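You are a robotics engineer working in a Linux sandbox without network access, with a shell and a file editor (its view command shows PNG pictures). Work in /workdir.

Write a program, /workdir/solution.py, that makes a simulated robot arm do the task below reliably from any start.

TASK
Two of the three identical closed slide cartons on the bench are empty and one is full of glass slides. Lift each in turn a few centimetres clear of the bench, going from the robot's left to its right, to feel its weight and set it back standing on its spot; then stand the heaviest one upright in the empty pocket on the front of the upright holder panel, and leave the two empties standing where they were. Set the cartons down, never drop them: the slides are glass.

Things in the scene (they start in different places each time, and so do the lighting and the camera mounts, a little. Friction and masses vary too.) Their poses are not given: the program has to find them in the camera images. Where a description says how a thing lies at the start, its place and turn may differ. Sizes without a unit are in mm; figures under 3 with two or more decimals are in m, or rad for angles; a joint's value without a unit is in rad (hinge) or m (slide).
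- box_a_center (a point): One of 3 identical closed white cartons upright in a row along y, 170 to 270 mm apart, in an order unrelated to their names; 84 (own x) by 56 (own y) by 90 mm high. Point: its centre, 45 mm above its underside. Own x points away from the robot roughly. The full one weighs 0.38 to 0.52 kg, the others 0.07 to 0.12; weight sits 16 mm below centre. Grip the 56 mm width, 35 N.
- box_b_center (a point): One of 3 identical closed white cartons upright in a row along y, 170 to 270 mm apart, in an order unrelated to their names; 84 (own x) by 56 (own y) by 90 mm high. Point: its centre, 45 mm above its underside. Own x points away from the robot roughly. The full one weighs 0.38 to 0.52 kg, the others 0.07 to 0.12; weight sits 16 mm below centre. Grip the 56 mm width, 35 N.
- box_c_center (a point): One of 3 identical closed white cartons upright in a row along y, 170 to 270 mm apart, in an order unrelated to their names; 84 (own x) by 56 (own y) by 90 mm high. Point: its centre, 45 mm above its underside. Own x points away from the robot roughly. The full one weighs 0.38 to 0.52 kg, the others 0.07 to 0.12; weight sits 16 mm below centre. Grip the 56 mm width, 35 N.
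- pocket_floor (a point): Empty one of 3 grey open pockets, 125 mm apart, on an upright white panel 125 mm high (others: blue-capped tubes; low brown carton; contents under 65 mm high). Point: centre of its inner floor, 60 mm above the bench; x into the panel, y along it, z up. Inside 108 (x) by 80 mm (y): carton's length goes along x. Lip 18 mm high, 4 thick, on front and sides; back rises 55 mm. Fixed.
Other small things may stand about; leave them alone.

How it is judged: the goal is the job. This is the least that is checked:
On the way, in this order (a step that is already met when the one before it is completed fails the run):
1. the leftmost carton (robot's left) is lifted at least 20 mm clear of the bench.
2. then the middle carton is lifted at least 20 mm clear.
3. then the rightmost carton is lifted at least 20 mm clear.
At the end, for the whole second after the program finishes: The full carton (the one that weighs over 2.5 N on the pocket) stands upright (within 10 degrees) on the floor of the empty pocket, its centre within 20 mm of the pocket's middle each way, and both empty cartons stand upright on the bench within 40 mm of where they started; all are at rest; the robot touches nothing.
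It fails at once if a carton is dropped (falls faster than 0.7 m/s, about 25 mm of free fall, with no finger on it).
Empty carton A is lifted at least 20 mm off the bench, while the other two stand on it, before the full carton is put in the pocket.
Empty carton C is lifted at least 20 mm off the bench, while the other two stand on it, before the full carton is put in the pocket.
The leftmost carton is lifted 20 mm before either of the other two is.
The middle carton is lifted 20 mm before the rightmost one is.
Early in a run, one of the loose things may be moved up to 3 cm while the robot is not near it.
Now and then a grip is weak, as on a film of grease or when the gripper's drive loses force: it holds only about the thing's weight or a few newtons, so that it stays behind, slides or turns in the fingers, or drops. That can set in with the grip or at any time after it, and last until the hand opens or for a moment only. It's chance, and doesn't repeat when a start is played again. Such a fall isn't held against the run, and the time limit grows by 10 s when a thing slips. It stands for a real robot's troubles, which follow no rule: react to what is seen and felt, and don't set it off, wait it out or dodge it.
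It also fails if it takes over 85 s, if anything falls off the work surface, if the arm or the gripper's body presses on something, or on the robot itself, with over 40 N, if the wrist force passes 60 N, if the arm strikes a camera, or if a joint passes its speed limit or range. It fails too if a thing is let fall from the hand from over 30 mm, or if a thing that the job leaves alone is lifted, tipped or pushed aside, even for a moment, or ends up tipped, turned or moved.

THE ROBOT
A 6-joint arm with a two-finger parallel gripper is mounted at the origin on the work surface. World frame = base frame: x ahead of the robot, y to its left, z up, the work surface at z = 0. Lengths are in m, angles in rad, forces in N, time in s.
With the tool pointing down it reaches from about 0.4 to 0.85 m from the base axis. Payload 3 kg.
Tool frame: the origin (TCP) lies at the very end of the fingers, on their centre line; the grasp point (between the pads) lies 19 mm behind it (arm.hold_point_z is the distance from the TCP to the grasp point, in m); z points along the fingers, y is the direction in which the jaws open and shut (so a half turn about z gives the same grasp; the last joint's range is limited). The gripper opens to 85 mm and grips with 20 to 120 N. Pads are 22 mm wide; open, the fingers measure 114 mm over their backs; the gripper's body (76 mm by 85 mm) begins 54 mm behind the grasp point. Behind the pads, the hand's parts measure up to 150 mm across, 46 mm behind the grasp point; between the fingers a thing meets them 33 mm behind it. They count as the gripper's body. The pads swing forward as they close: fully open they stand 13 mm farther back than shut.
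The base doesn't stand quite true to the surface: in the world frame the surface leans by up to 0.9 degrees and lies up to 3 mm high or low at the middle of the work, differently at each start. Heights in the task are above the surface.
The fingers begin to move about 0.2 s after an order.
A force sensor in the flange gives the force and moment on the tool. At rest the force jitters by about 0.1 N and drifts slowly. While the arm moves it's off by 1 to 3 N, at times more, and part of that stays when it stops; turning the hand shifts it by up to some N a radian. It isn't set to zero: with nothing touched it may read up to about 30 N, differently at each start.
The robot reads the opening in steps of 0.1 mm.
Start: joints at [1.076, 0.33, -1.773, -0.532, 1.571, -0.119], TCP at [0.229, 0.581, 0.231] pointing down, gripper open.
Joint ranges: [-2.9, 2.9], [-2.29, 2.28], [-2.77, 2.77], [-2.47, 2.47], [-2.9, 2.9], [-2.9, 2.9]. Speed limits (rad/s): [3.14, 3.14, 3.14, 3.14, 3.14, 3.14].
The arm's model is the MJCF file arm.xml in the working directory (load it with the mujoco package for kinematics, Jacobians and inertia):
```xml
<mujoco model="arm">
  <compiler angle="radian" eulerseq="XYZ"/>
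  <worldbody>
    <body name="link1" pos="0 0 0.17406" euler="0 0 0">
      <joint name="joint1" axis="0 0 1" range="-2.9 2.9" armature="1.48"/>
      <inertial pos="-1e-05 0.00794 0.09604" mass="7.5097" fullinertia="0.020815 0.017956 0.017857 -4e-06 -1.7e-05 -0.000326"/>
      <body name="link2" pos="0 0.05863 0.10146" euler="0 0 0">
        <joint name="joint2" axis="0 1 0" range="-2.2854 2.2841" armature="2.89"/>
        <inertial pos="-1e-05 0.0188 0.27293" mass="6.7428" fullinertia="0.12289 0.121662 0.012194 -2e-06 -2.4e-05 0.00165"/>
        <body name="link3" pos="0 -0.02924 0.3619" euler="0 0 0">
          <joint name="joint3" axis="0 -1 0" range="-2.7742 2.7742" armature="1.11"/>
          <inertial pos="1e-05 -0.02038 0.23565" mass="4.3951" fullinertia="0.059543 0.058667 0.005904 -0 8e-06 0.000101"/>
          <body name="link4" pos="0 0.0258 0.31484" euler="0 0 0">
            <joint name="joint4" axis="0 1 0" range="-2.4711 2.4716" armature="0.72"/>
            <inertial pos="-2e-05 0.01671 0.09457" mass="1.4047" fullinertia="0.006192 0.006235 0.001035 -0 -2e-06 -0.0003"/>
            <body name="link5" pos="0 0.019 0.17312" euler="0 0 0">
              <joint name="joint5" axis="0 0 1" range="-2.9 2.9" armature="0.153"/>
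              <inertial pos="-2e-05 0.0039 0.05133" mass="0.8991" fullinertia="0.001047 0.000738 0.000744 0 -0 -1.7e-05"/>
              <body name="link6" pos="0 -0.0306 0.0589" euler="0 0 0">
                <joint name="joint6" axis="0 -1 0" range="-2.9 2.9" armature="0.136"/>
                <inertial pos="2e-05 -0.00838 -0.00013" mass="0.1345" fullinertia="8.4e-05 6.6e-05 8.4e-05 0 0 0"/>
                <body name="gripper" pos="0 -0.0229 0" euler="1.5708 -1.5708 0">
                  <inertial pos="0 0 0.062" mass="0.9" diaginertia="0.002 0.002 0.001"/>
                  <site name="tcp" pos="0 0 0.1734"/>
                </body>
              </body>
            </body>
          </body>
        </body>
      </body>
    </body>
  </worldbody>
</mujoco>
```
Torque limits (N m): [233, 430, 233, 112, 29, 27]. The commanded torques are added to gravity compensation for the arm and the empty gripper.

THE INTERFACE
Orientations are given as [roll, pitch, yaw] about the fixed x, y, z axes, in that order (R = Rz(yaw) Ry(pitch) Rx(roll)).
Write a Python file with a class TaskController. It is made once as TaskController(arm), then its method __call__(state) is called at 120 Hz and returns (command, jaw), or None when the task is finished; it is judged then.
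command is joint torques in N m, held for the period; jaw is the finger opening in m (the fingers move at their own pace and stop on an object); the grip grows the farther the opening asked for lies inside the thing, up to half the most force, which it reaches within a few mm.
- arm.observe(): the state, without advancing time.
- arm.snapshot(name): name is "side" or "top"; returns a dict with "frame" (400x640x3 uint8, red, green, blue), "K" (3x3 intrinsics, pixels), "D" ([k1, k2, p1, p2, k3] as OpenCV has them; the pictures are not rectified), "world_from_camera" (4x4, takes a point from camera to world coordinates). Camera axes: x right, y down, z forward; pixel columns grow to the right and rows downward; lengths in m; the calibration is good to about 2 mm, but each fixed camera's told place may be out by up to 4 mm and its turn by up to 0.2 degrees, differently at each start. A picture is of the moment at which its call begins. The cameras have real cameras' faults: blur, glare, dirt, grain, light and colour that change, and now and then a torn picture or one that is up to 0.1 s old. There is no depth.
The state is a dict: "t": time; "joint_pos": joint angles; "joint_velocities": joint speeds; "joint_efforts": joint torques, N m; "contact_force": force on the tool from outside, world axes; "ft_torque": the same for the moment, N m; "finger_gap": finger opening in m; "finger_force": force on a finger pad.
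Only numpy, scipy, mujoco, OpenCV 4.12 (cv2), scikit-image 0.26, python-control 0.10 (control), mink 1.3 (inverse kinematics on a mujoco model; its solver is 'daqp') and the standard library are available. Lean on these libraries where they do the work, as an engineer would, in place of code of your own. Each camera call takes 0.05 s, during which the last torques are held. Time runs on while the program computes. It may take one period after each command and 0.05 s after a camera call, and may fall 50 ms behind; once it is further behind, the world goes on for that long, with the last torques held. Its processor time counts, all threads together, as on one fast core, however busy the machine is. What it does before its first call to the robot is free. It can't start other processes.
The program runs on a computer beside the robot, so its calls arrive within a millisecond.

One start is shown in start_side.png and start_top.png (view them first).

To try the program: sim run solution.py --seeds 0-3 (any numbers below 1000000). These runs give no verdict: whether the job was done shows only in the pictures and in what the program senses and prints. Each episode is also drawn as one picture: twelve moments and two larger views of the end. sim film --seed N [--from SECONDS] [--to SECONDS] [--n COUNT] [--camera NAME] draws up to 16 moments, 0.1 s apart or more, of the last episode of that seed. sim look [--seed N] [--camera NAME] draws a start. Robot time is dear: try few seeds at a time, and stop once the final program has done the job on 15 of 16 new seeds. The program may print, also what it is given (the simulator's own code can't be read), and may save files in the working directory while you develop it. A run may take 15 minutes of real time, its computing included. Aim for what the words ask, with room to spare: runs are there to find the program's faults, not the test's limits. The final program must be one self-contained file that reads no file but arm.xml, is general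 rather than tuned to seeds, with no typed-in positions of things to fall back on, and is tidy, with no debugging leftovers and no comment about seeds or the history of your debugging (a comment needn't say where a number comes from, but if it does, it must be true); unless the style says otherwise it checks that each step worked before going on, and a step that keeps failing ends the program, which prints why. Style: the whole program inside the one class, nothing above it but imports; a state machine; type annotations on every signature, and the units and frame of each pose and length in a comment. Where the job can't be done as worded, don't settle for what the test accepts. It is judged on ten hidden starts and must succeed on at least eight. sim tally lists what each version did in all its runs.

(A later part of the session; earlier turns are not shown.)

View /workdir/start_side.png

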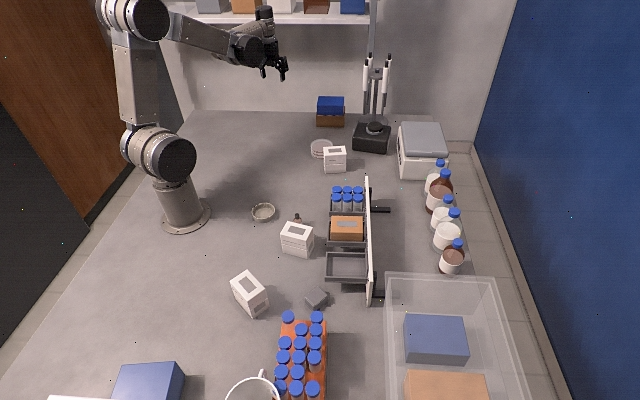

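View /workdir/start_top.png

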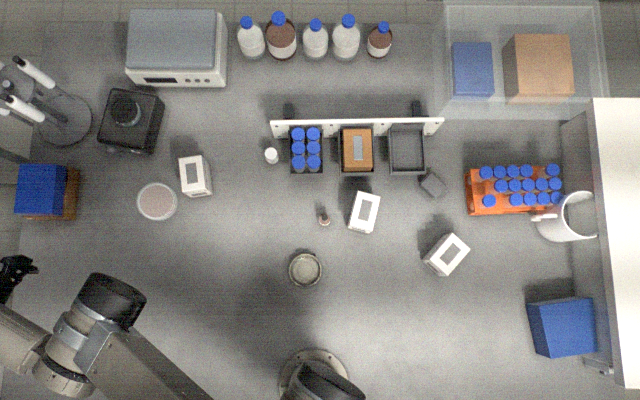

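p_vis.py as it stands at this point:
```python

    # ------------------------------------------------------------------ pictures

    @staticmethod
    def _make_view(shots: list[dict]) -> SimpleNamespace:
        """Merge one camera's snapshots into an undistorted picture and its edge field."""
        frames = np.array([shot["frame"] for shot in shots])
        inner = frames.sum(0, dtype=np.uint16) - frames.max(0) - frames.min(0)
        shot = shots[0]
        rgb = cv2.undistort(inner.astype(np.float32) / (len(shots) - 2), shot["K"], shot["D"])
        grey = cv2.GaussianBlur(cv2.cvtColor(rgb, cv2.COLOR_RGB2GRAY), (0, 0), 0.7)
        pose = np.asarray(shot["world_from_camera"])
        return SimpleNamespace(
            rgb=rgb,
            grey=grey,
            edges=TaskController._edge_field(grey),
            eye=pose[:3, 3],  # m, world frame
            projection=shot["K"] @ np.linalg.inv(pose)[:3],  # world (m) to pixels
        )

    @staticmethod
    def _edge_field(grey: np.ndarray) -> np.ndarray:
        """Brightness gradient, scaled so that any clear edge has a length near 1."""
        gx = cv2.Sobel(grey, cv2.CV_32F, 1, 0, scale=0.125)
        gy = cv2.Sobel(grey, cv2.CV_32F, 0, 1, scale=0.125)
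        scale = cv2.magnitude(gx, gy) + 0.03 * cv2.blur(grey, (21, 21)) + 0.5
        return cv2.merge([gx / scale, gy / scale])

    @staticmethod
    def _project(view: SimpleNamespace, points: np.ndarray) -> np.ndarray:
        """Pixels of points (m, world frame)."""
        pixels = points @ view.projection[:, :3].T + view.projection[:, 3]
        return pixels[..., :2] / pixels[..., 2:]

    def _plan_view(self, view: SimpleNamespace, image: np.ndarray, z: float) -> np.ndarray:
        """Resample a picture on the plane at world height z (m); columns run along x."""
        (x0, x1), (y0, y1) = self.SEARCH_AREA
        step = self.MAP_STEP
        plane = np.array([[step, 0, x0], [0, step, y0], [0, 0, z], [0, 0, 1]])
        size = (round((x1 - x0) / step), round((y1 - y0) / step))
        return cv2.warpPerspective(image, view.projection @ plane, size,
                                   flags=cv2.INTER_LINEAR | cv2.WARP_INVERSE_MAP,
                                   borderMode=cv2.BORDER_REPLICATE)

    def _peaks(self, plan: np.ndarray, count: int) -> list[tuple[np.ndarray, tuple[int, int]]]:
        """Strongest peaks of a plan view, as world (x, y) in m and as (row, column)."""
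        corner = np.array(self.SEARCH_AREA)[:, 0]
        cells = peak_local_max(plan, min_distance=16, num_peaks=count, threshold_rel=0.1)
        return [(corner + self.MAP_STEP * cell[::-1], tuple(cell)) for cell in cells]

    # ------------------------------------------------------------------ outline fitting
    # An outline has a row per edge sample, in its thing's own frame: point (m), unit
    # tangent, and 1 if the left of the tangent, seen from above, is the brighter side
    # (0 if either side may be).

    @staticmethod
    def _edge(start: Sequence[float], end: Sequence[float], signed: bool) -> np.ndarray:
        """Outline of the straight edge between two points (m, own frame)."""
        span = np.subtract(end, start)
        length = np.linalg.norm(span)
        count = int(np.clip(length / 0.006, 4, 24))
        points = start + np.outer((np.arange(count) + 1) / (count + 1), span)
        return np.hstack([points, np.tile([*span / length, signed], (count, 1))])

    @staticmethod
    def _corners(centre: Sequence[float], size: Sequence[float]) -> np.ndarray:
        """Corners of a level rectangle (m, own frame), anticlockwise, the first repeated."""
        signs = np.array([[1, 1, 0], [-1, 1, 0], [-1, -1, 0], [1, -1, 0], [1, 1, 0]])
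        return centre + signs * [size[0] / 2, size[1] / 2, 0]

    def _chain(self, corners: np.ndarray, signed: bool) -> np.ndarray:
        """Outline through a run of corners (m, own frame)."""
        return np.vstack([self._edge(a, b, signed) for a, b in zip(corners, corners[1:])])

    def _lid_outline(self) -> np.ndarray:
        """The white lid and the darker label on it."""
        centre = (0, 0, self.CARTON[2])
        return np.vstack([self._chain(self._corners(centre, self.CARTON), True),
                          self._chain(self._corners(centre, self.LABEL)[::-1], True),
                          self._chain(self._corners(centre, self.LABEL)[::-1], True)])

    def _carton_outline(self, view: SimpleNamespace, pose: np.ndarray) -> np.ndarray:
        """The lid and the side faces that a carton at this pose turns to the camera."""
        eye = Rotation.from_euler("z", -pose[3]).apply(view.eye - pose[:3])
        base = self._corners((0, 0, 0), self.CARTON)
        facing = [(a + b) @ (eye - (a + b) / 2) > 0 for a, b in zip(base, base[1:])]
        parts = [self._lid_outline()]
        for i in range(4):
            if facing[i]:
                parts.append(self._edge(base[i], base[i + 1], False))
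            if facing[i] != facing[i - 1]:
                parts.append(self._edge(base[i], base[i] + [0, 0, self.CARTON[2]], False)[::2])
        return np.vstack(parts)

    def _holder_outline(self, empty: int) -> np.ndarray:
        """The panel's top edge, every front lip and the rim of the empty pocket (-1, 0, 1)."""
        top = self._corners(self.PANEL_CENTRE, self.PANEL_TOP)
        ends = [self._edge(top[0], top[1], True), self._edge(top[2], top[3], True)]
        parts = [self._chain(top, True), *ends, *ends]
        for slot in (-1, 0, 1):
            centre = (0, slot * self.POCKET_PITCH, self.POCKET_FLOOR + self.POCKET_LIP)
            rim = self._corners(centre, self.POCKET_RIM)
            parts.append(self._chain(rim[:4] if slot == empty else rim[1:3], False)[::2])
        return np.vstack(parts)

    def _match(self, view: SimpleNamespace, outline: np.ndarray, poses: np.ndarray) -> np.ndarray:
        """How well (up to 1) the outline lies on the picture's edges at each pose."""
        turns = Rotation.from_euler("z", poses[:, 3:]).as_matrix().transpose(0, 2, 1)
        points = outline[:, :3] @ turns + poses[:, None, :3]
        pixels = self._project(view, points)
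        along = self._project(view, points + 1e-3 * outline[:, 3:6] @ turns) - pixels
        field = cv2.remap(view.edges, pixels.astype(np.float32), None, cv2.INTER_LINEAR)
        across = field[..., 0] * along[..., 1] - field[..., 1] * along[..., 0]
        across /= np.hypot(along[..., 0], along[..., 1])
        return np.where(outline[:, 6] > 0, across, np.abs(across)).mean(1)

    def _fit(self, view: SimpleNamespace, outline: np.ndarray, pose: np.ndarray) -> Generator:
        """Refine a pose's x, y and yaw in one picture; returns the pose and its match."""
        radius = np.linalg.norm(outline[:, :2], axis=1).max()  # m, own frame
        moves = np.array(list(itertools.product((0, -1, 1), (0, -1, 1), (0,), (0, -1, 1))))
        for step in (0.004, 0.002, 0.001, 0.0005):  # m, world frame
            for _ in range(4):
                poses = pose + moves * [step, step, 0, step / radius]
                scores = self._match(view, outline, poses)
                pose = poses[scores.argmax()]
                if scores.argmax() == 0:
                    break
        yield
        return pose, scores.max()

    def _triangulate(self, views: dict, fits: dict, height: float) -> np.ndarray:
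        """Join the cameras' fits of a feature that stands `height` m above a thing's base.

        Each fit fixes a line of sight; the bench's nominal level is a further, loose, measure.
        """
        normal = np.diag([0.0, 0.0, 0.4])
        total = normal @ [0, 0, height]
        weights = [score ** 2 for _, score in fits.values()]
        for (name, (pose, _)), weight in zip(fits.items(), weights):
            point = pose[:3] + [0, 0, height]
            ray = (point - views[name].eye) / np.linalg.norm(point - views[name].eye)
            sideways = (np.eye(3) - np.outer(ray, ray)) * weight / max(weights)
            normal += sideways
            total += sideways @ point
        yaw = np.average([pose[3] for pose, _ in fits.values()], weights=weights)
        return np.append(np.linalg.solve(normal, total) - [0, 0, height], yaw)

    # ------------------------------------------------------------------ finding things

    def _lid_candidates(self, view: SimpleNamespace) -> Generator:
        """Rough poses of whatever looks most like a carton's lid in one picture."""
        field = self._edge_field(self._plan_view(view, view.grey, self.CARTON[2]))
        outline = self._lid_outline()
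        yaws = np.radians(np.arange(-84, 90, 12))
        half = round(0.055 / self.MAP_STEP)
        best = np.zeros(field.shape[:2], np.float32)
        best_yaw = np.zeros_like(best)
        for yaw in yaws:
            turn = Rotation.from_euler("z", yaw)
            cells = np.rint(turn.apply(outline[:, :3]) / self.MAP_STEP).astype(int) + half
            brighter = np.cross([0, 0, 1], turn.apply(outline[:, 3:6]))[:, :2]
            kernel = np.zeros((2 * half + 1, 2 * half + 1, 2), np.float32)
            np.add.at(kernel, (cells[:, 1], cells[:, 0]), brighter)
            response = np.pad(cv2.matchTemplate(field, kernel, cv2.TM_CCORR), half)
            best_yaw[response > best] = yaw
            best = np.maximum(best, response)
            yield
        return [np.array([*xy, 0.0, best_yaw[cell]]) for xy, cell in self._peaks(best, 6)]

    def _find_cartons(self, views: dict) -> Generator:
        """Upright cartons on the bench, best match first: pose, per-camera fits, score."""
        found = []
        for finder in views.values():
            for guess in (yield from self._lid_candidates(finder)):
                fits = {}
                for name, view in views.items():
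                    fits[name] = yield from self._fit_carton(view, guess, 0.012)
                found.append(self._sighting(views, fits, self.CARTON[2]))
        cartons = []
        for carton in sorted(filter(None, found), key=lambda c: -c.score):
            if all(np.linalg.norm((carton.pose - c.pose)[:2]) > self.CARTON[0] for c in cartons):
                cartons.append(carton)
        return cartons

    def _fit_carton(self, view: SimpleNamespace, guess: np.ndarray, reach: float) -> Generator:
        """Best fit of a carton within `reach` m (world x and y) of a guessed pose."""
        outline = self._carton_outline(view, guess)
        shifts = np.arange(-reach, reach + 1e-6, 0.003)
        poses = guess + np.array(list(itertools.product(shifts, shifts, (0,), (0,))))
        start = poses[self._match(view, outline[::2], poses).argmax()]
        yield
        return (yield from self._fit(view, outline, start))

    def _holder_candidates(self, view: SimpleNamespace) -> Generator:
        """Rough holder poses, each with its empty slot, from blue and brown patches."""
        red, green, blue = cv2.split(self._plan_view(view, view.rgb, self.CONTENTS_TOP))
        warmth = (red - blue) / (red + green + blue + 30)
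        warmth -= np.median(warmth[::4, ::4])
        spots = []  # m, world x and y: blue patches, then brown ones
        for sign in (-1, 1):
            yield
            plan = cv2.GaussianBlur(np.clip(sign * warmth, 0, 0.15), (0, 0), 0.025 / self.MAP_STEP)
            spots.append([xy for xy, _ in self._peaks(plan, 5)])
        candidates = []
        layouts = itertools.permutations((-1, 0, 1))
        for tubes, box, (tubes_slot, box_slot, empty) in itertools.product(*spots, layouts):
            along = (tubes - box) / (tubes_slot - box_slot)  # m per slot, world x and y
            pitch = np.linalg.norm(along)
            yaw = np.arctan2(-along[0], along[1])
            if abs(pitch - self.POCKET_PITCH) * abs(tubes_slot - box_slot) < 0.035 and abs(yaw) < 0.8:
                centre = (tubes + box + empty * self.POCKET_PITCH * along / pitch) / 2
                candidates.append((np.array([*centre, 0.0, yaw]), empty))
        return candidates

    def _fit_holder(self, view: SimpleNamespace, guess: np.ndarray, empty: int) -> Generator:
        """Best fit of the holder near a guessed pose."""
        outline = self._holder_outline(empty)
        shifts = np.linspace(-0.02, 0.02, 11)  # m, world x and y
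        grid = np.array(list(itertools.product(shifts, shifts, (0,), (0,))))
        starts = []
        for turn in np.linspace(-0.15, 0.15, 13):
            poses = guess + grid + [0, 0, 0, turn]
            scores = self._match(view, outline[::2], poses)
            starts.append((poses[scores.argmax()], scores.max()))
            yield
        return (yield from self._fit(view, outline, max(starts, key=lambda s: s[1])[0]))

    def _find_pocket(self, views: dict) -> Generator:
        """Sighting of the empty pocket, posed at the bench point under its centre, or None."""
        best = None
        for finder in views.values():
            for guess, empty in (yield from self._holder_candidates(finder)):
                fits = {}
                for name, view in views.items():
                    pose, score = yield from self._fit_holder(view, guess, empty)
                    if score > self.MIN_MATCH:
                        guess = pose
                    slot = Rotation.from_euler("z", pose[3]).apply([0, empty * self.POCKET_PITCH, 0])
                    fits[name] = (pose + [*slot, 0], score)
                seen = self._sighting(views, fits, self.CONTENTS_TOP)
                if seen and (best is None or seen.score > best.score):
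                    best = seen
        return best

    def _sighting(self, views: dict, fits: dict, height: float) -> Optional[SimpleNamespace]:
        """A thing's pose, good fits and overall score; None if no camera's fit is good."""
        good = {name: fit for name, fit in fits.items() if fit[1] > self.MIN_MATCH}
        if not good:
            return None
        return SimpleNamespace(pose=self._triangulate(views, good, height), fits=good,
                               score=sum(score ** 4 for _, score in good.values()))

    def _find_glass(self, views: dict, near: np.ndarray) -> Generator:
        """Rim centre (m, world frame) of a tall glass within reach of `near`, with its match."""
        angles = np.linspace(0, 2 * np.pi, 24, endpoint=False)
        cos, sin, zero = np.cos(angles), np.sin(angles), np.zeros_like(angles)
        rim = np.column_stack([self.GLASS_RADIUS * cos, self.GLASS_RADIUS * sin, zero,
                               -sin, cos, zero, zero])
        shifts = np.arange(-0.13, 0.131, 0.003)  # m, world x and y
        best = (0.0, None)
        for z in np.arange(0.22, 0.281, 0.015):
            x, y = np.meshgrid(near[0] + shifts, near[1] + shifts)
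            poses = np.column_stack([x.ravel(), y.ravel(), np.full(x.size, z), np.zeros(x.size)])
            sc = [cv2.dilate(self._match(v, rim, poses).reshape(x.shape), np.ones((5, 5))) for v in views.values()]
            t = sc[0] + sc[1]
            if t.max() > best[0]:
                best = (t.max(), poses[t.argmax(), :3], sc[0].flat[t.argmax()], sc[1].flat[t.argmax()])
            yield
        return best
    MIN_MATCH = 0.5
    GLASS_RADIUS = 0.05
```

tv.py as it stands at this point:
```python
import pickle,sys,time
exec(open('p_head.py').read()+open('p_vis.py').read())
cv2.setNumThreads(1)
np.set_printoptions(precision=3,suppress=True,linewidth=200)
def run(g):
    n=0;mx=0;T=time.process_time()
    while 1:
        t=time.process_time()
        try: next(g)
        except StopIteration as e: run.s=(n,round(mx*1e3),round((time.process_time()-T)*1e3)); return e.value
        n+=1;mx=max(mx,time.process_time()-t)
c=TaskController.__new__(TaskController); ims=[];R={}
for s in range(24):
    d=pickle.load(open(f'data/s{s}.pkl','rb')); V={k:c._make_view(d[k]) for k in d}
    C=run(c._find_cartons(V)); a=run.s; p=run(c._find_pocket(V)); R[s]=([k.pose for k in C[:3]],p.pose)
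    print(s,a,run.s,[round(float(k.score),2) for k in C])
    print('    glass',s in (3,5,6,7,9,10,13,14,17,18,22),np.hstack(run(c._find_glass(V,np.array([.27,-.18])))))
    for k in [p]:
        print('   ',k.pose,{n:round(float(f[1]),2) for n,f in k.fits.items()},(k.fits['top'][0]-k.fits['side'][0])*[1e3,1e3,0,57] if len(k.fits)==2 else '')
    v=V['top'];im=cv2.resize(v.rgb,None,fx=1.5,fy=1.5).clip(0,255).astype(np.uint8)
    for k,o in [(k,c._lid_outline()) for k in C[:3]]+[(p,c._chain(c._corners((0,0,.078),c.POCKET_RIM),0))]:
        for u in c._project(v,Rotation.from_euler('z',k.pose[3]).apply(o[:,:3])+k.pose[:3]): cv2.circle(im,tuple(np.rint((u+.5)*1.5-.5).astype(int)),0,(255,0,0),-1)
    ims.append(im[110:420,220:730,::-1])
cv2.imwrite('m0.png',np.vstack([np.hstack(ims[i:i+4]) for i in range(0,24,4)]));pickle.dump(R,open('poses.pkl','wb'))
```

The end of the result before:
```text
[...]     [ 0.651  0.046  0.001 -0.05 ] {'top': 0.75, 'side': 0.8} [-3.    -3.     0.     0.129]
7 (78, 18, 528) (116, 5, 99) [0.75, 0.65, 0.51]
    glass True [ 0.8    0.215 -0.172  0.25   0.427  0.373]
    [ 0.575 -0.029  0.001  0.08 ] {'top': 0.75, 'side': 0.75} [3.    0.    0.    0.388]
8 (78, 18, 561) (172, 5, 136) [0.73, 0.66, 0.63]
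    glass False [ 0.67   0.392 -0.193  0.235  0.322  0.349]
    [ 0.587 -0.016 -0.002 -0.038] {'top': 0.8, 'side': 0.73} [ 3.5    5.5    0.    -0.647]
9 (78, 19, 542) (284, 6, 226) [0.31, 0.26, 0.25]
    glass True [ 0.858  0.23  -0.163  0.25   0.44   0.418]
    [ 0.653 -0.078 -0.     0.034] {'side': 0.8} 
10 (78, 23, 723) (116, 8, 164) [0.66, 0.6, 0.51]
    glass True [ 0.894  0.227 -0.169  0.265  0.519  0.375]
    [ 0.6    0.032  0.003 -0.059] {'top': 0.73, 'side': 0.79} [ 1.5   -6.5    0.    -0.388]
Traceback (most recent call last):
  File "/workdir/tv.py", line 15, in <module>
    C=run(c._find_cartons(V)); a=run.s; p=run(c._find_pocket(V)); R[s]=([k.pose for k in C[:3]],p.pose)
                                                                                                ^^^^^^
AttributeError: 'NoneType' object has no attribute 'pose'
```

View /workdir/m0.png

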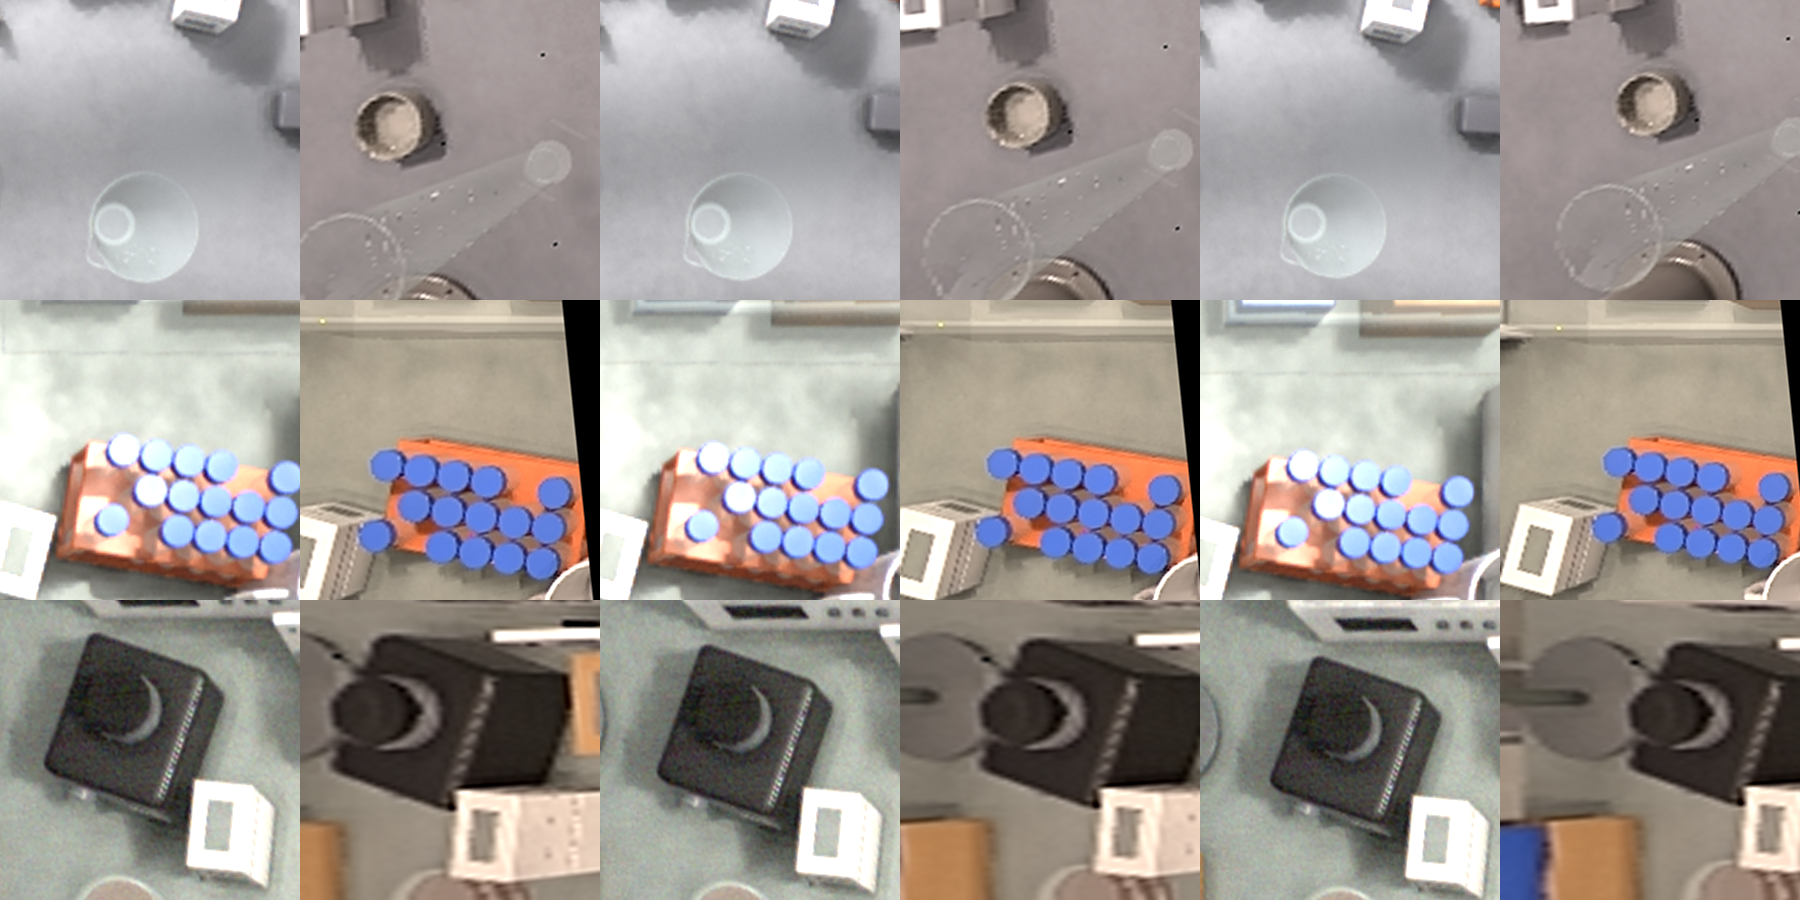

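```bash
cd /workdir; python - <<'E'
s=open('p_vis.py').read()
s=s[:s.index("    def _find_glass")]+"    MIN_MATCH = 0.5\n"
open('p_vis.py','w').write(s)
t=open('tv.py').read()
t='\n'.join(l for l in t.split('\n') if 'glass' not in l); open('tv.py','w').write(t)
exec(t[:t.index('for s in range(24)')])
d=pickle.load(open(f'data/s11.pkl','rb')); V={k:c._make_view(d[k]) for k in d}
o=c._peaks
def pk(p,n):
    r=o(p,9);print([(x[0],round(float(p[x[1]]),3)) for x in r]);return r[:n]
c._peaks=pk
for v in V.values():
    for g,e in run(c._holder_candidates(v)): print(g,e,[run(c._fit_holder(w,g,e)) for w in V.values()])
E
```

```text
[(array([ 0.623, -0.057]), 0.103), (array([ 0.795, -0.387]), 0.041), (array([ 0.49 , -0.432]), 0.024), (array([ 0.427, -0.175]), 0.018), (array([0.605, 0.068]), 0.013)]
[(array([ 0.598, -0.175]), 0.06), (array([ 0.45 , -0.377]), 0.052), (array([0.843, 0.088]), 0.05), (array([ 0.835, -0.16 ]), 0.033), (array([ 0.83 , -0.532]), 0.023), (array([ 0.715, -0.49 ]), 0.017), (array([0.35 , 0.383]), 0.008)]
[ 0.623 -0.055  0.    -0.21 ] 1 [(array([ 0.629, -0.056,  0.   ,  0.024]), np.float64(0.4168630143259722)), (array([ 0.616, -0.048,  0.   , -0.073]), np.float64(0.3080820710543035))]
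[ 0.597 -0.177  0.    -0.21 ] -1 [(array([ 0.599, -0.183,  0.   , -0.18 ]), np.float64(0.11863398139688495)), (array([ 0.59 , -0.174,  0.   , -0.026]), np.float64(0.2455432833770226))]
[ 0.815 -0.274  0.    -0.174] 0 [(array([ 0.798, -0.274,  0.   , -0.097]), np.float64(0.12801990005746242)), (array([ 0.791, -0.267,  0.   , -0.16 ]), np.float64(0.24897674515334756))]
[ 0.798 -0.399  0.     0.237] 1 [(array([ 0.804, -0.406,  0.   ,  0.087]), np.float64(0.139628402303596)), (array([ 0.819, -0.407,  0.   ,  0.144]), np.float64(0.1848053845843001))]
[ 0.827 -0.521  0.     0.237] -1 [(array([ 0.807, -0.541,  0.   ,  0.348]), np.float64(0.11874993433353088)), (array([ 0.797, -0.494,  0.   ,  0.176]), np.float64(0.13608465480870172))]
[ 0.544 -0.304  0.    -0.395] 0 [(array([ 0.549, -0.284,  0.   , -0.239]), np.float64(0.1451102933310246)), (array([ 0.526, -0.324,  0.   , -0.432]), np.float64(0.24465151533774288))]
[ 0.601 -0.054  0.    -0.031] 0 [(array([ 0.629, -0.056,  0.   ,  0.028]), np.float64(0.4124442635547315)), (array([ 0.592, -0.05 ,  0.   ,  0.001]), np.float64(0.34325603244130537))]
[(array([ 0.633, -0.055]), 0.128), (array([ 0.463, -0.502]), 0.106), (array([ 0.777, -0.435]), 0.105), (array([0.63 , 0.497]), 0.02), (array([ 0.492, -0.025]), 0.016)]
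[(array([0.473, 0.465]), 0.132), (array([ 0.637, -0.217]), 0.106), (array([ 0.51, -0.55]), 0.065), (array([ 0.853, -0.205]), 0.055), (array([ 0.44 , -0.448]), 0.042), (array([0.405, 0.273]), 0.033), (array([ 0.305, -0.068]), 0.021), (array([0.655, 0.265]), 0.019), (array([0.647, 0.37 ]), 0.018)]
[ 0.708 -0.326  0.     0.572] 0 [(array([ 0.706, -0.308,  0.   ,  0.522]), np.float64(0.1787546414070222)), (array([ 0.665, -0.319,  0.   ,  0.429]), np.float64(0.2364469138849063))]
[ 0.815 -0.32   0.    -0.315] 0 [(array([ 0.821, -0.311,  0.   , -0.47 ]), np.float64(0.06069753626407553)), (array([ 0.83 , -0.299,  0.   , -0.274]), np.float64(0.12612927980028796))]
[ 0.565 -0.121  0.     0.646] 0 [(array([ 0.56 , -0.099,  0.   ,  0.536]), np.float64(0.17268666961924797)), (array([ 0.541, -0.11 ,  0.   ,  0.773]), np.float64(0.21205765674749105))]
```

```bash
cd /workdir; python - <<'E'
s=open('p_vis.py').read()
a=s.index("    def _holder_outline");b=s.index("    def _match")
s=s[:a]+'''    def _panel_outline(self) -> np.ndarray:
        """The panel's white top edge, its short ends counted several times."""
        top = self._corners(self.PANEL_CENTRE, self.PANEL_TOP)
        ends = [self._edge(top[0], top[1], True), self._edge(top[2], top[3], True)]
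        return np.vstack([self._chain(top, True), *ends, *ends])

    def _holder_outline(self) -> np.ndarray:
        """The panel's top edge and the rims of the three pockets."""
        parts = [self._panel_outline()]
        for slot in (-1, 0, 1):
            centre = (0, slot * self.POCKET_PITCH, self.POCKET_FLOOR + self.POCKET_LIP)
            parts.append(self._chain(self._corners(centre, self.POCKET_RIM)[:4], False)[::3])
        return np.vstack(parts)

'''+s[b:]
a=s.index("    def _fit(self");b=s.index("    def _triangulate")
s=s[:a]+'''    def _fit(self, view: SimpleNamespace, outline: np.ndarray, guess: np.ndarray,
             reach: tuple[float, float]) -> Generator:
        """Best pose and match in one picture within `reach` (m, world x and y) of a guess."""
        xs, ys = (np.arange(-r, r + 1e-6, 0.003) for r in reach)
        poses = guess + np.array(list(itertools.product(xs, ys, (0,), (0,))))
        pose = poses[self._match(view, outline[::2], poses).argmax()]
        yield
        radius = np.linalg.norm(outline[:, :2], axis=1).max()  # m, own frame
        moves = np.array(list(itertools.product((0, -1, 1), (0, -1, 1), (0,), (0, -1, 1))))
        for step in (0.004, 0.002, 0.001, 0.0005):  # m, world frame
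            for _ in range(5):
                poses = pose + moves * [step, step, 0, step / radius]
                scores = self._match(view, outline, poses)
                pose = poses[scores.argmax()]
                if scores.argmax() == 0:
                    break
        yield
        return pose, scores.max()

'''+s[b:]
a=s.index("    def _sighting");b=s.index("    MIN_MATCH = ")
sight=s[a:b]
a=s.index("    # ------------------------------------------------------------------ finding")
s=s[:a]+sight+'''    # ------------------------------------------------------------------ finding things

    def _candidates(self, view: SimpleNamespace, outline: np.ndarray, yaws: np.ndarray) -> Generator:
        """Rough poses at which a level outline best fits one picture, over the whole area."""
        field = self._edge_field(self._plan_view(view, view.grey, outline[0, 2]))
        best = np.zeros(field.shape[:2], np.float32)
        best_yaw = np.zeros_like(best)
        for yaw in yaws:
            yield from self._pause(2 * self.DT)
            turn = Rotation.from_euler("z", yaw)
            cells = np.rint(turn.apply(outline[:, :3])[:, 1::-1] / self.MAP_STEP).astype(int)
            half = np.abs(cells).max(0)
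            brighter = np.cross([0, 0, 1], turn.apply(outline[:, 3:6]))[:, :2]
            kernel = np.zeros((*2 * half + 1, 2), np.float32)
            np.add.at(kernel, tuple((cells + half).T), brighter)
            response = np.pad(cv2.matchTemplate(field, kernel, cv2.TM_CCORR), half[:, None])
            best_yaw[response > best] = yaw
            best = np.maximum(best, response)
        corner = np.array(self.SEARCH_AREA)[:, 0]  # m, world x and y
        peaks = peak_local_max(best, min_distance=16, num_peaks=6, threshold_rel=0.4)
        return [np.array([*corner + self.MAP_STEP * peak[::-1], 0.0, best_yaw[tuple(peak)]])
                for peak in peaks]

    def _see_carton(self, views: dict, guess: np.ndarray, reach: float) -> Generator:
        """Sighting of a carton within `reach` m (world x and y) of a guessed pose, or None."""
        fits = {}
        for name, view in views.items():
            outline = self._carton_outline(view, guess)
            fits[name] = yield from self._fit(view, outline, guess, (reach, reach))
        return self._sighting(views, fits, self.CARTON[2])

    def _find_cartons(self, views: dict) -> Generator:
        """Sightings of upright cartons on the bench, the best first."""
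        found = []
        yaws = np.radians(np.arange(-84, 90, 12))
        for view in views.values():
            for guess in (yield from self._candidates(view, self._lid_outline(), yaws)):
                found.append((yield from self._see_carton(views, guess, 0.015)))
        cartons = []
        for carton in sorted(filter(None, found), key=lambda c: -c.score):
            if all(np.linalg.norm((carton.pose - c.pose)[:2]) > 0.05 for c in cartons):
                cartons.append(carton)
        return cartons

    def _warmth(self, view: SimpleNamespace, pocket: np.ndarray) -> float:
        """Colour of what fills the pocket at this pose: above 0 is brownish, below bluish."""
        grid = itertools.product(np.linspace(-0.04, 0.04, 15), np.linspace(-0.028, 0.028, 11),
                                 (self.CONTENTS_TOP,))  # m, pocket's own frame
        points = Rotation.from_euler("z", pocket[3]).apply(list(grid)) + pocket[:3]
        pixels = self._project(view, points[None]).astype(np.float32)
        red, green, blue = cv2.remap(view.rgb, pixels, None, cv2.INTER_LINEAR)[0].mean(0)
        return float((red - blue) / (red + green + blue + 1))

    def _slot_pose(self, holder: np.ndarray, slot: int) -> np.ndarray:
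        """Pose of the bench point under the centre of pocket -1 (right), 0 or 1 (left)."""
        return holder + slot * self.POCKET_PITCH * np.array([-np.sin(holder[3]), np.cos(holder[3]), 0, 0])

    def _find_pocket(self, views: dict) -> Generator:
        """Sighting of the pocket that holds nothing blue and nothing brown, or None."""
        found = []
        outline = self._holder_outline()
        yaws = np.radians(np.arange(-21, 22, 1.5))
        for finder in views.values():
            for guess in (yield from self._candidates(finder, self._panel_outline(), yaws)):
                fits = {}
                for name, view in views.items():
                    fits[name] = yield from self._fit(view, outline, guess, (0.012, 0.045))
                found.append(self._sighting(views, fits, self.CONTENTS_TOP))
        for holder in sorted(filter(None, found), key=lambda h: -h.score):
            (blue, _), (grey, empty), (brown, _) = sorted(
                (sum(self._warmth(v, self._slot_pose(holder.pose, slot)) for v in views.values()), slot)
                for slot in (-1, 0, 1))
            self.dbg = blue, grey, brown
            if min(grey - blue, brown - grey) > 0.05:
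                fits = {name: (self._slot_pose(pose, empty), score)
                        for name, (pose, score) in holder.fits.items()}
                return self._sighting(views, fits, self.CONTENTS_TOP)
        return None
'''
open('p_vis.py','w').write(s)
t=open('tv.py').read()
t=t.replace("c=TaskController.__new__(TaskController);","c=TaskController.__new__(TaskController);c.MIN_MATCH=.5;c.DT=1/120;c._pause=lambda t:[0,0];").replace("print(s,a,","print(s,np.array(c.dbg),a,")
open('tv.py','w').write(t)
E
OMP_NUM_THREADS=1 python tv.py
```

```text
0 [-0.519  0.016  0.287] (108, 20, 513) (164, 12, 528) [0.64, 0.51, 0.49]
    [0.635 0.011 0.001 0.052] {'top': 0.72, 'side': 0.76} [6.5 1.  0.  0. ]
1 [-0.57  -0.027  0.254] (108, 19, 499) (164, 12, 536) [0.77, 0.65, 0.48, 0.07, 0.07]
    [ 0.582  0.038 -0.007 -0.063] {'top': 0.69, 'side': 0.73} [-5.717 14.982  0.    -0.129]
2 [-0.315  0.043  0.26 ] (108, 19, 491) (164, 12, 541) [0.76, 0.72, 0.65, 0.1]
    [ 0.633 -0.15   0.001  0.072] {'top': 0.78, 'side': 0.76} [ 2.066 -1.459  0.     0.259]
3 [-0.409  0.088  0.313] (108, 19, 503) (164, 12, 523) [0.76, 0.7, 0.6]
    [ 0.561 -0.088 -0.001 -0.041] {'top': 0.71, 'side': 0.75} [-0.     3.     0.    -0.129]
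4 [-0.493  0.125  0.369] (108, 19, 510) (152, 11, 499) [0.79, 0.7, 0.62, 0.07]
    [ 0.66  -0.072  0.001  0.073] {'top': 0.79, 'side': 0.75} [-0.35  -2.062  0.    -0.388]
5 [-0.444 -0.01   0.179] (108, 19, 500) (164, 15, 539) [0.38, 0.31, 0.21, 0.07]
    [ 0.616  0.025 -0.002 -0.021] {'top': 0.71, 'side': 0.73} [-1.5    3.     0.    -0.518]
6 [-0.602  0.027  0.32 ] (108, 24, 540) (164, 11, 529) [0.75, 0.69, 0.6, 0.07]
    [ 0.651  0.046  0.001 -0.05 ] {'top': 0.73, 'side': 0.72} [-3.  -2.5  0.   0. ]
7 [-0.502  0.05   0.265] (108, 18, 496) (164, 15, 555) [0.75, 0.65, 0.51]
    [ 0.575 -0.028  0.003  0.08 ] {'top': 0.73, 'side': 0.7} [ 3.    -5.     0.     0.129]
8 [-0.513 -0.007  0.305] (108, 19, 513) (164, 11, 516) [0.73, 0.66, 0.63]
    [ 0.587 -0.017 -0.002 -0.039] {'top': 0.76, 'side': 0.68} [ 2.5    6.5    0.    -0.129]
9 [-0.323  0.032  0.193] (108, 19, 480) (164, 11, 503) [0.31, 0.26, 0.25]
    [ 0.653 -0.079 -0.     0.035] {'side': 0.74} 
10 [-0.522  0.021  0.275] (108, 18, 473) (164, 11, 494) [0.66, 0.6, 0.51]
    [ 0.598  0.033  0.002 -0.065] {'top': 0.7, 'side': 0.72} [ 0.    -4.5    0.    -0.906]
11 [-0.379  0.022  0.209] (108, 19, 492) (164, 12, 509) [0.25, 0.25, 0.12, 0.06]
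    [ 0.63   0.067 -0.     0.031] {'side': 0.73} 
12 [-0.606 -0.017  0.254] (108, 19, 496) (164, 11, 513) [0.69, 0.62, 0.57]
    [ 0.646 -0.179  0.002 -0.005] {'top': 0.75, 'side': 0.64} [ 3.364 -3.995  0.    -0.518]
13 [-0.438  0.008  0.25 ] (108, 20, 492) (164, 13, 604) [0.61, 0.55, 0.55]
    [ 0.622 -0.096  0.     0.001] {'top': 0.74, 'side': 0.75} [5.784 1.5   0.    0.129]
14 [-0.52  -0.003  0.219] (108, 23, 530) (164, 11, 527) [0.68, 0.68, 0.54, 0.08]
    [ 0.628 -0.105 -0.001  0.03 ] {'top': 0.72, 'side': 0.69} [0.851 2.525 0.    0.388]
15 [-0.573  0.053  0.3  ] (108, 24, 565) (164, 14, 598) [0.71, 0.64, 0.6]
    [ 0.618 -0.169 -0.002 -0.019] {'top': 0.74, 'side': 0.73} [0.  5.5 0.  0. ]
16 [-0.552  0.065  0.342] (108, 25, 548) (164, 11, 515) [0.7, 0.69, 0.42, 0.07]
    [0.648 0.049 0.    0.027] {'top': 0.74, 'side': 0.72} [-1.    -1.5    0.    -0.129]
17 [-0.461  0.042  0.281] (108, 19, 483) (164, 11, 501) [0.68, 0.59, 0.56]
    [ 0.642  0.11  -0.002  0.008] {'top': 0.77, 'side': 0.79} [-3.784  3.498  0.     0.129]
18 [-0.529  0.032  0.223] (108, 20, 508) (164, 12, 535) [0.44, 0.43, 0.25]
    [ 0.658 -0.07   0.007  0.032] {'top': 0.5, 'side': 0.66} [  5.337 -14.9     0.      1.295]
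19 [-0.539  0.047  0.283] (108, 20, 518) (164, 12, 559) [0.82, 0.78, 0.7]
    [ 0.581 -0.009 -0.002 -0.012] {'top': 0.75, 'side': 0.7} [ 1.     6.     0.    -0.518]
20 [-0.621 -0.023  0.25 ] (108, 19, 510) (160, 12, 527) [0.74, 0.63, 0.62]
    [0.607 0.085 0.    0.053] {'top': 0.74, 'side': 0.75} [ 0.149 -0.546  0.     0.388]
21 [-0.441  0.053  0.244] (108, 22, 537) (164, 12, 533) [0.78, 0.7, 0.66, 0.07]
    [ 0.601 -0.166 -0.002 -0.044] {'top': 0.76, 'side': 0.74} [6.784 6.487 0.    0.129]
22 [-0.512  0.015  0.255] (108, 26, 609) (164, 11, 530) [0.86, 0.7, 0.58]
    [ 0.597  0.009  0.    -0.012] {'top': 0.77, 'side': 0.76} [1.5   0.    0.    0.129]
23 [-0.42   0.057  0.298] (108, 24, 548) (164, 11, 533) [0.73, 0.66, 0.62]
    [0.617 0.123 0.002 0.008] {'top': 0.75, 'side': 0.75} [ 6.784 -2.498  0.    -0.129]
```

View /workdir/m0.png

```bash
cd /workdir; python - <<'E'
import pickle,numpy as np,mujoco
R=pickle.load(open('poses.pkl','rb'))
for s,(C,p) in R.items():
    print(s,'G' if s in (3,5,6,7,9,10,13,14,17,18,22) else ' ',' | '.join('r%.2f az%4.0f yaw%4.0f z%3.0f'%(np.hypot(*c[:2]),np.degrees(np.arctan2(c[1],c[0])),np.degrees(c[3]),c[2]*1e3) for c in sorted(C,key=lambda c:-c[1])))
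m=mujoco.MjModel.from_xml_path('arm.xml');d=mujoco.MjData(m);d.qpos[:]=[1.076, 0.33, -1.773, -0.532, 1.571, -0.119];mujoco.mj_forward(m,d);print(d.site_xmat.reshape(3,3).round(2),d.xpos.round(3))
E
```

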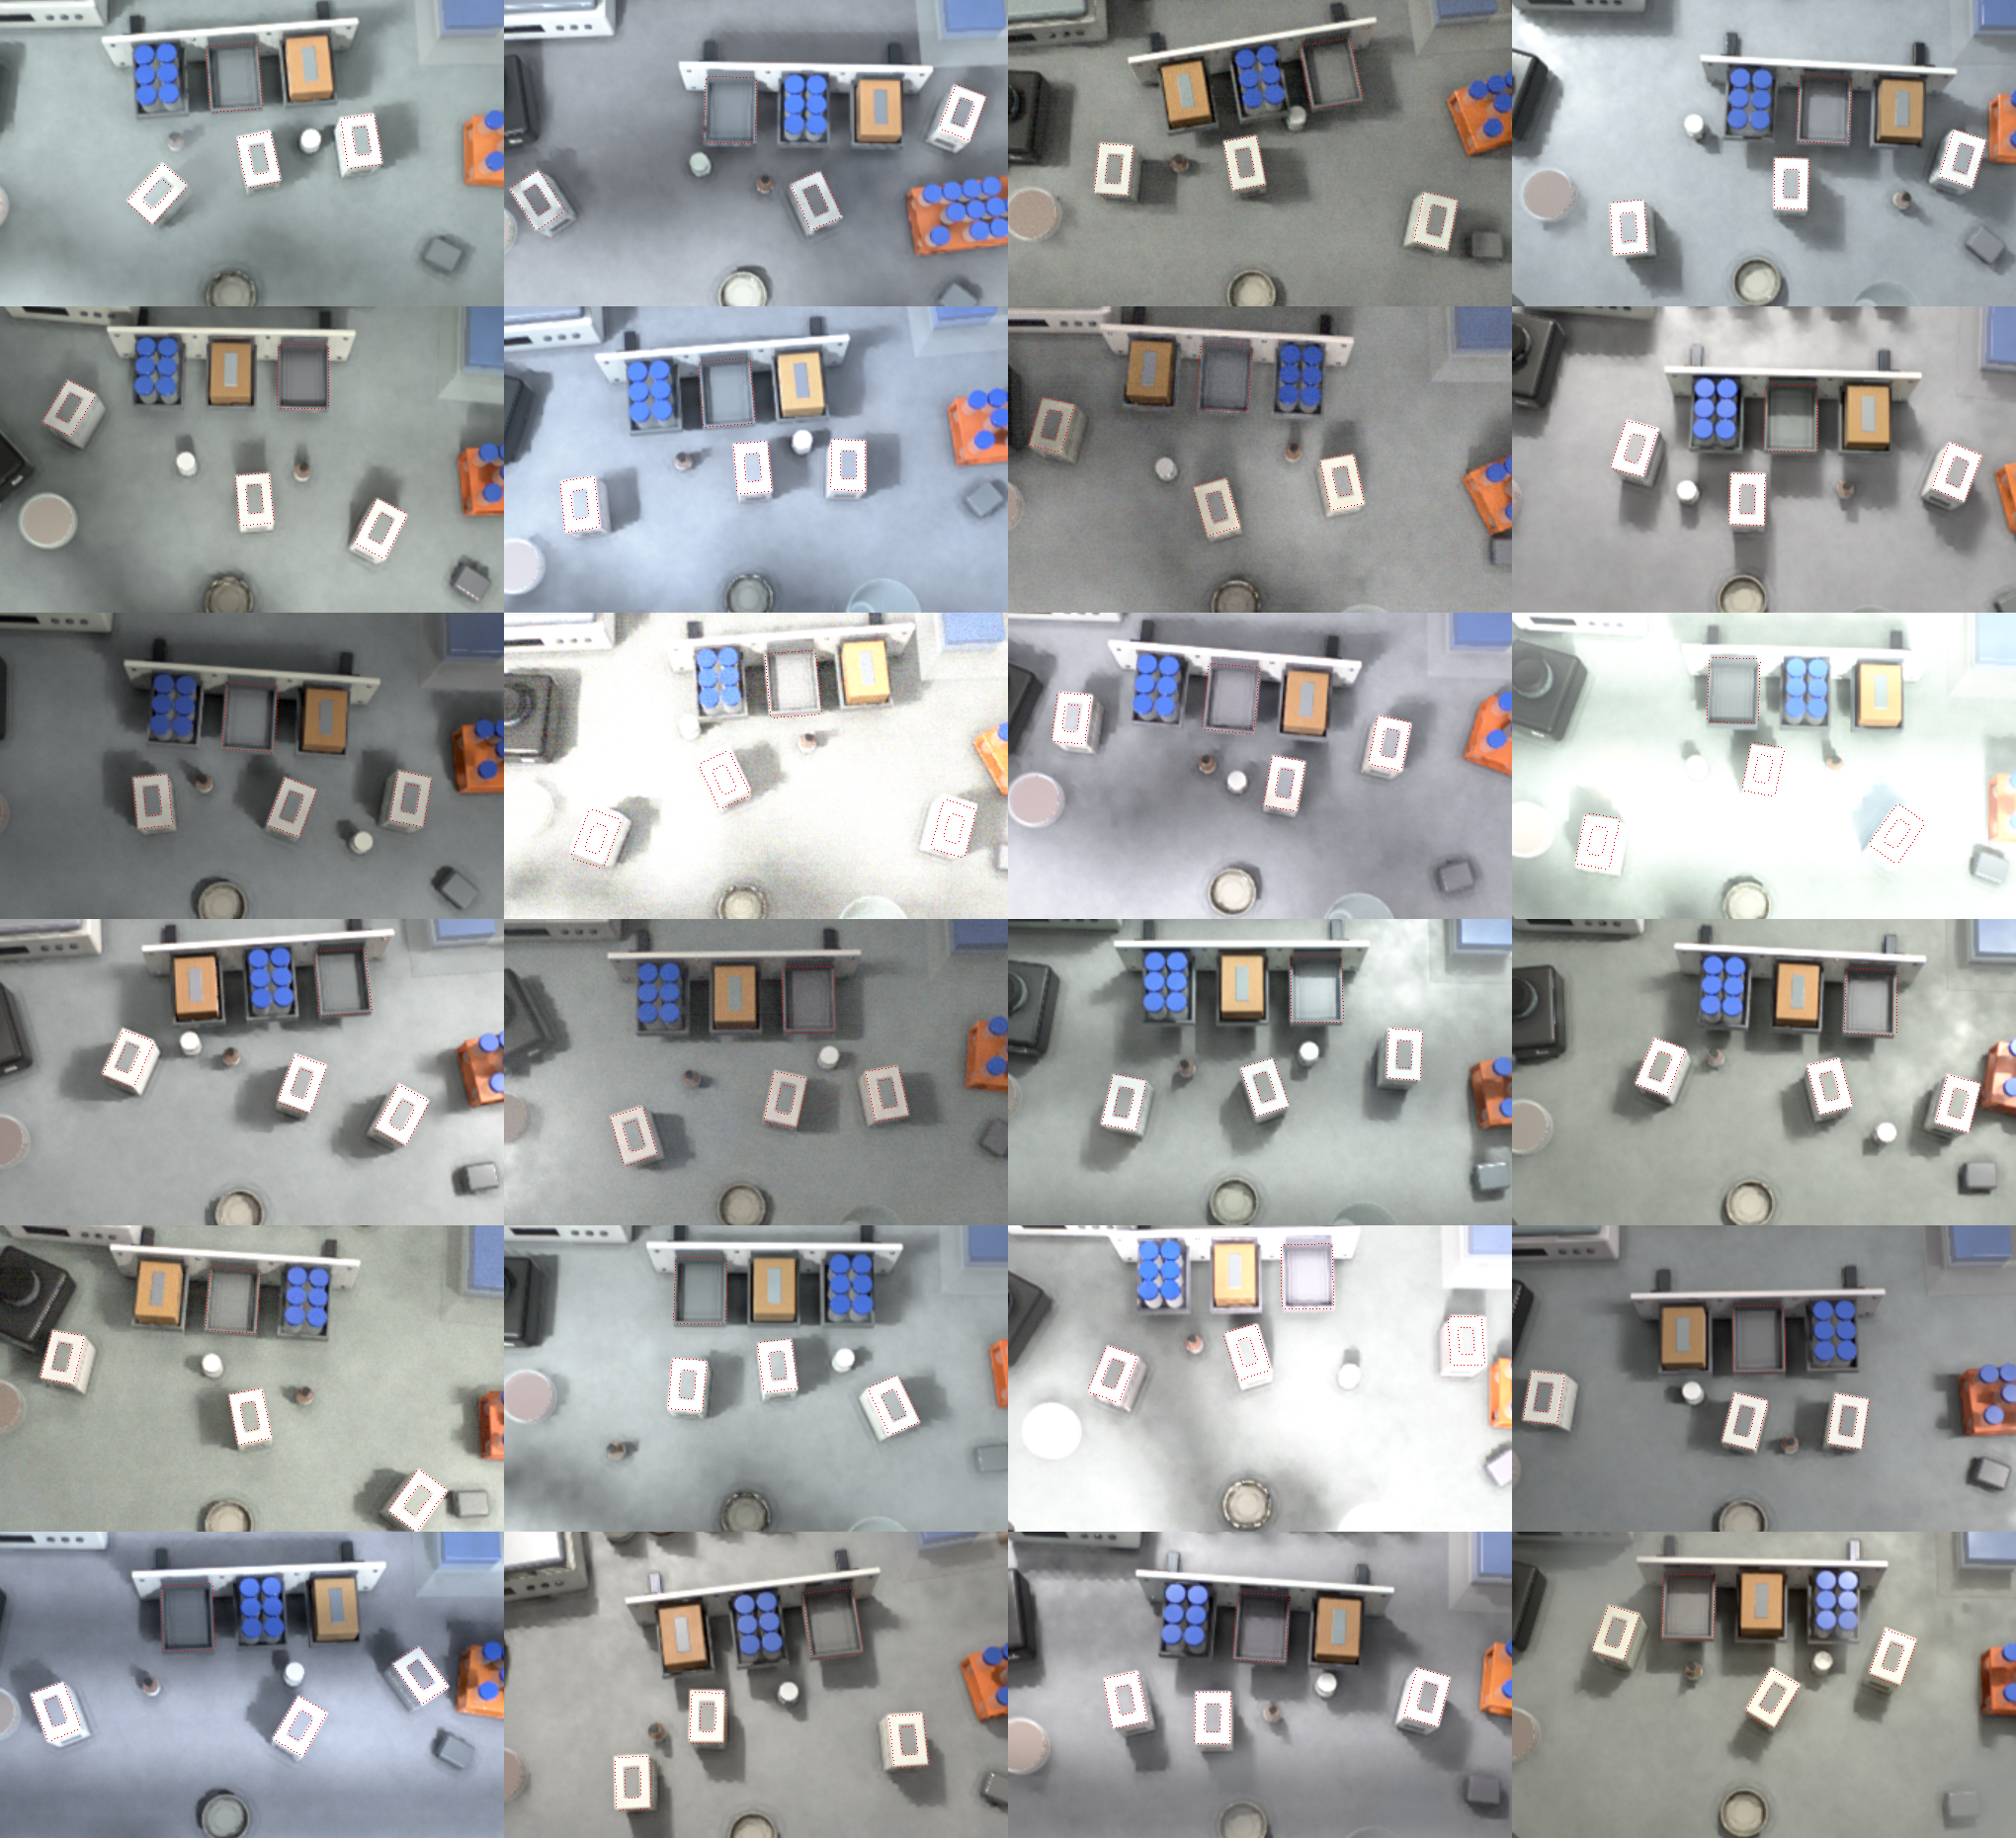

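```text
0   r0.46 az  17 yaw -42 z  3 | r0.49 az  -3 yaw  10 z  2 | r0.55 az -21 yaw   6 z  1
1   r0.57 az  39 yaw  32 z -4 | r0.43 az -13 yaw  21 z -3 | r0.66 az -32 yaw -25 z -5
2   r0.55 az  25 yaw  -9 z  2 | r0.49 az   1 yaw   6 z  0 | r0.46 az -38 yaw -20 z -1
3 G r0.42 az  33 yaw   6 z -3 | r0.43 az  -5 yaw   0 z -1 | r0.57 az -33 yaw -18 z -0
4   r0.65 az  29 yaw -24 z  2 | r0.44 az  -1 yaw  11 z  1 | r0.46 az -28 yaw -23 z  2
5 G r0.53 az  32 yaw   3 z  2 | r0.48 az  -1 yaw  -2 z  0 | r0.49 az -19 yaw  -8 z -1
6 G r0.65 az  30 yaw -11 z  0 | r0.43 az   7 yaw  17 z  2 | r0.50 az -18 yaw  12 z  2
7 G r0.54 az  24 yaw  -9 z  2 | r0.43 az   4 yaw   5 z  1 | r0.59 az -31 yaw -17 z  0
8   r0.46 az  18 yaw   8 z -1 | r0.44 az -11 yaw -19 z -0 | r0.53 az -32 yaw -11 z -1
9 G r0.47 az  33 yaw -21 z -0 | r0.49 az   5 yaw  23 z -0 | r0.51 az -40 yaw -20 z -0
10 G r0.63 az  28 yaw  -4 z  5 | r0.46 az  -8 yaw  -9 z  4 | r0.58 az -24 yaw -11 z  3
11   r0.45 az  37 yaw  -7 z -0 | r0.49 az   1 yaw  -8 z -0 | r0.45 az -29 yaw -33 z -0
12   r0.57 az  19 yaw -26 z  2 | r0.48 az -11 yaw -25 z  2 | r0.48 az -32 yaw -35 z  2
13 G r0.44 az  27 yaw  17 z  3 | r0.45 az  -7 yaw -12 z  1 | r0.51 az -26 yaw   9 z  2
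14 G r0.47 az  26 yaw  -9 z -3 | r0.46 az  -3 yaw  19 z -2 | r0.57 az -26 yaw  -4 z -1
15   r0.52 az  20 yaw -19 z -1 | r0.48 az -12 yaw  15 z -2 | r0.54 az -35 yaw -15 z -3
16   r0.61 az  32 yaw  -5 z  1 | r0.45 az   0 yaw  17 z  1 | r0.44 az -40 yaw -33 z  1
17 G r0.49 az  15 yaw  -2 z -1 | r0.51 az  -2 yaw   8 z -2 | r0.50 az -25 yaw  25 z -4
18 G r0.54 az  28 yaw -19 z  4 | r0.52 az   3 yaw  19 z  3 | r0.64 az -31 yaw   2 z  0
19   r0.60 az  36 yaw  -7 z  1 | r0.44 az   2 yaw -16 z -1 | r0.46 az -19 yaw -11 z -2
20   r0.53 az  34 yaw  23 z -3 | r0.43 az -14 yaw -30 z -1 | r0.59 az -31 yaw  33 z  0
21   r0.44 az  27 yaw  -7 z -2 | r0.48 az   8 yaw -11 z -2 | r0.46 az -33 yaw  -6 z  1
22 G r0.51 az  26 yaw  16 z  0 | r0.44 az  10 yaw   3 z  1 | r0.56 az -28 yaw -14 z  2
23   r0.61 az  23 yaw -17 z  2 | r0.46 az  -3 yaw -29 z  1 | r0.58 az -23 yaw -21 z  3
[[ 0.37  0.93 -0.  ]
 [ 0.93 -0.37 -0.  ]
 [-0.   -0.   -1.  ]] [[ 0.     0.     0.   ]
 [ 0.     0.     0.174]
 [-0.052  0.028  0.276]
 [ 0.03   0.117  0.618]
 [ 0.136  0.368  0.458]
 [ 0.201  0.53   0.458]
 [ 0.229  0.581  0.427]
 [ 0.229  0.581  0.405]]
```

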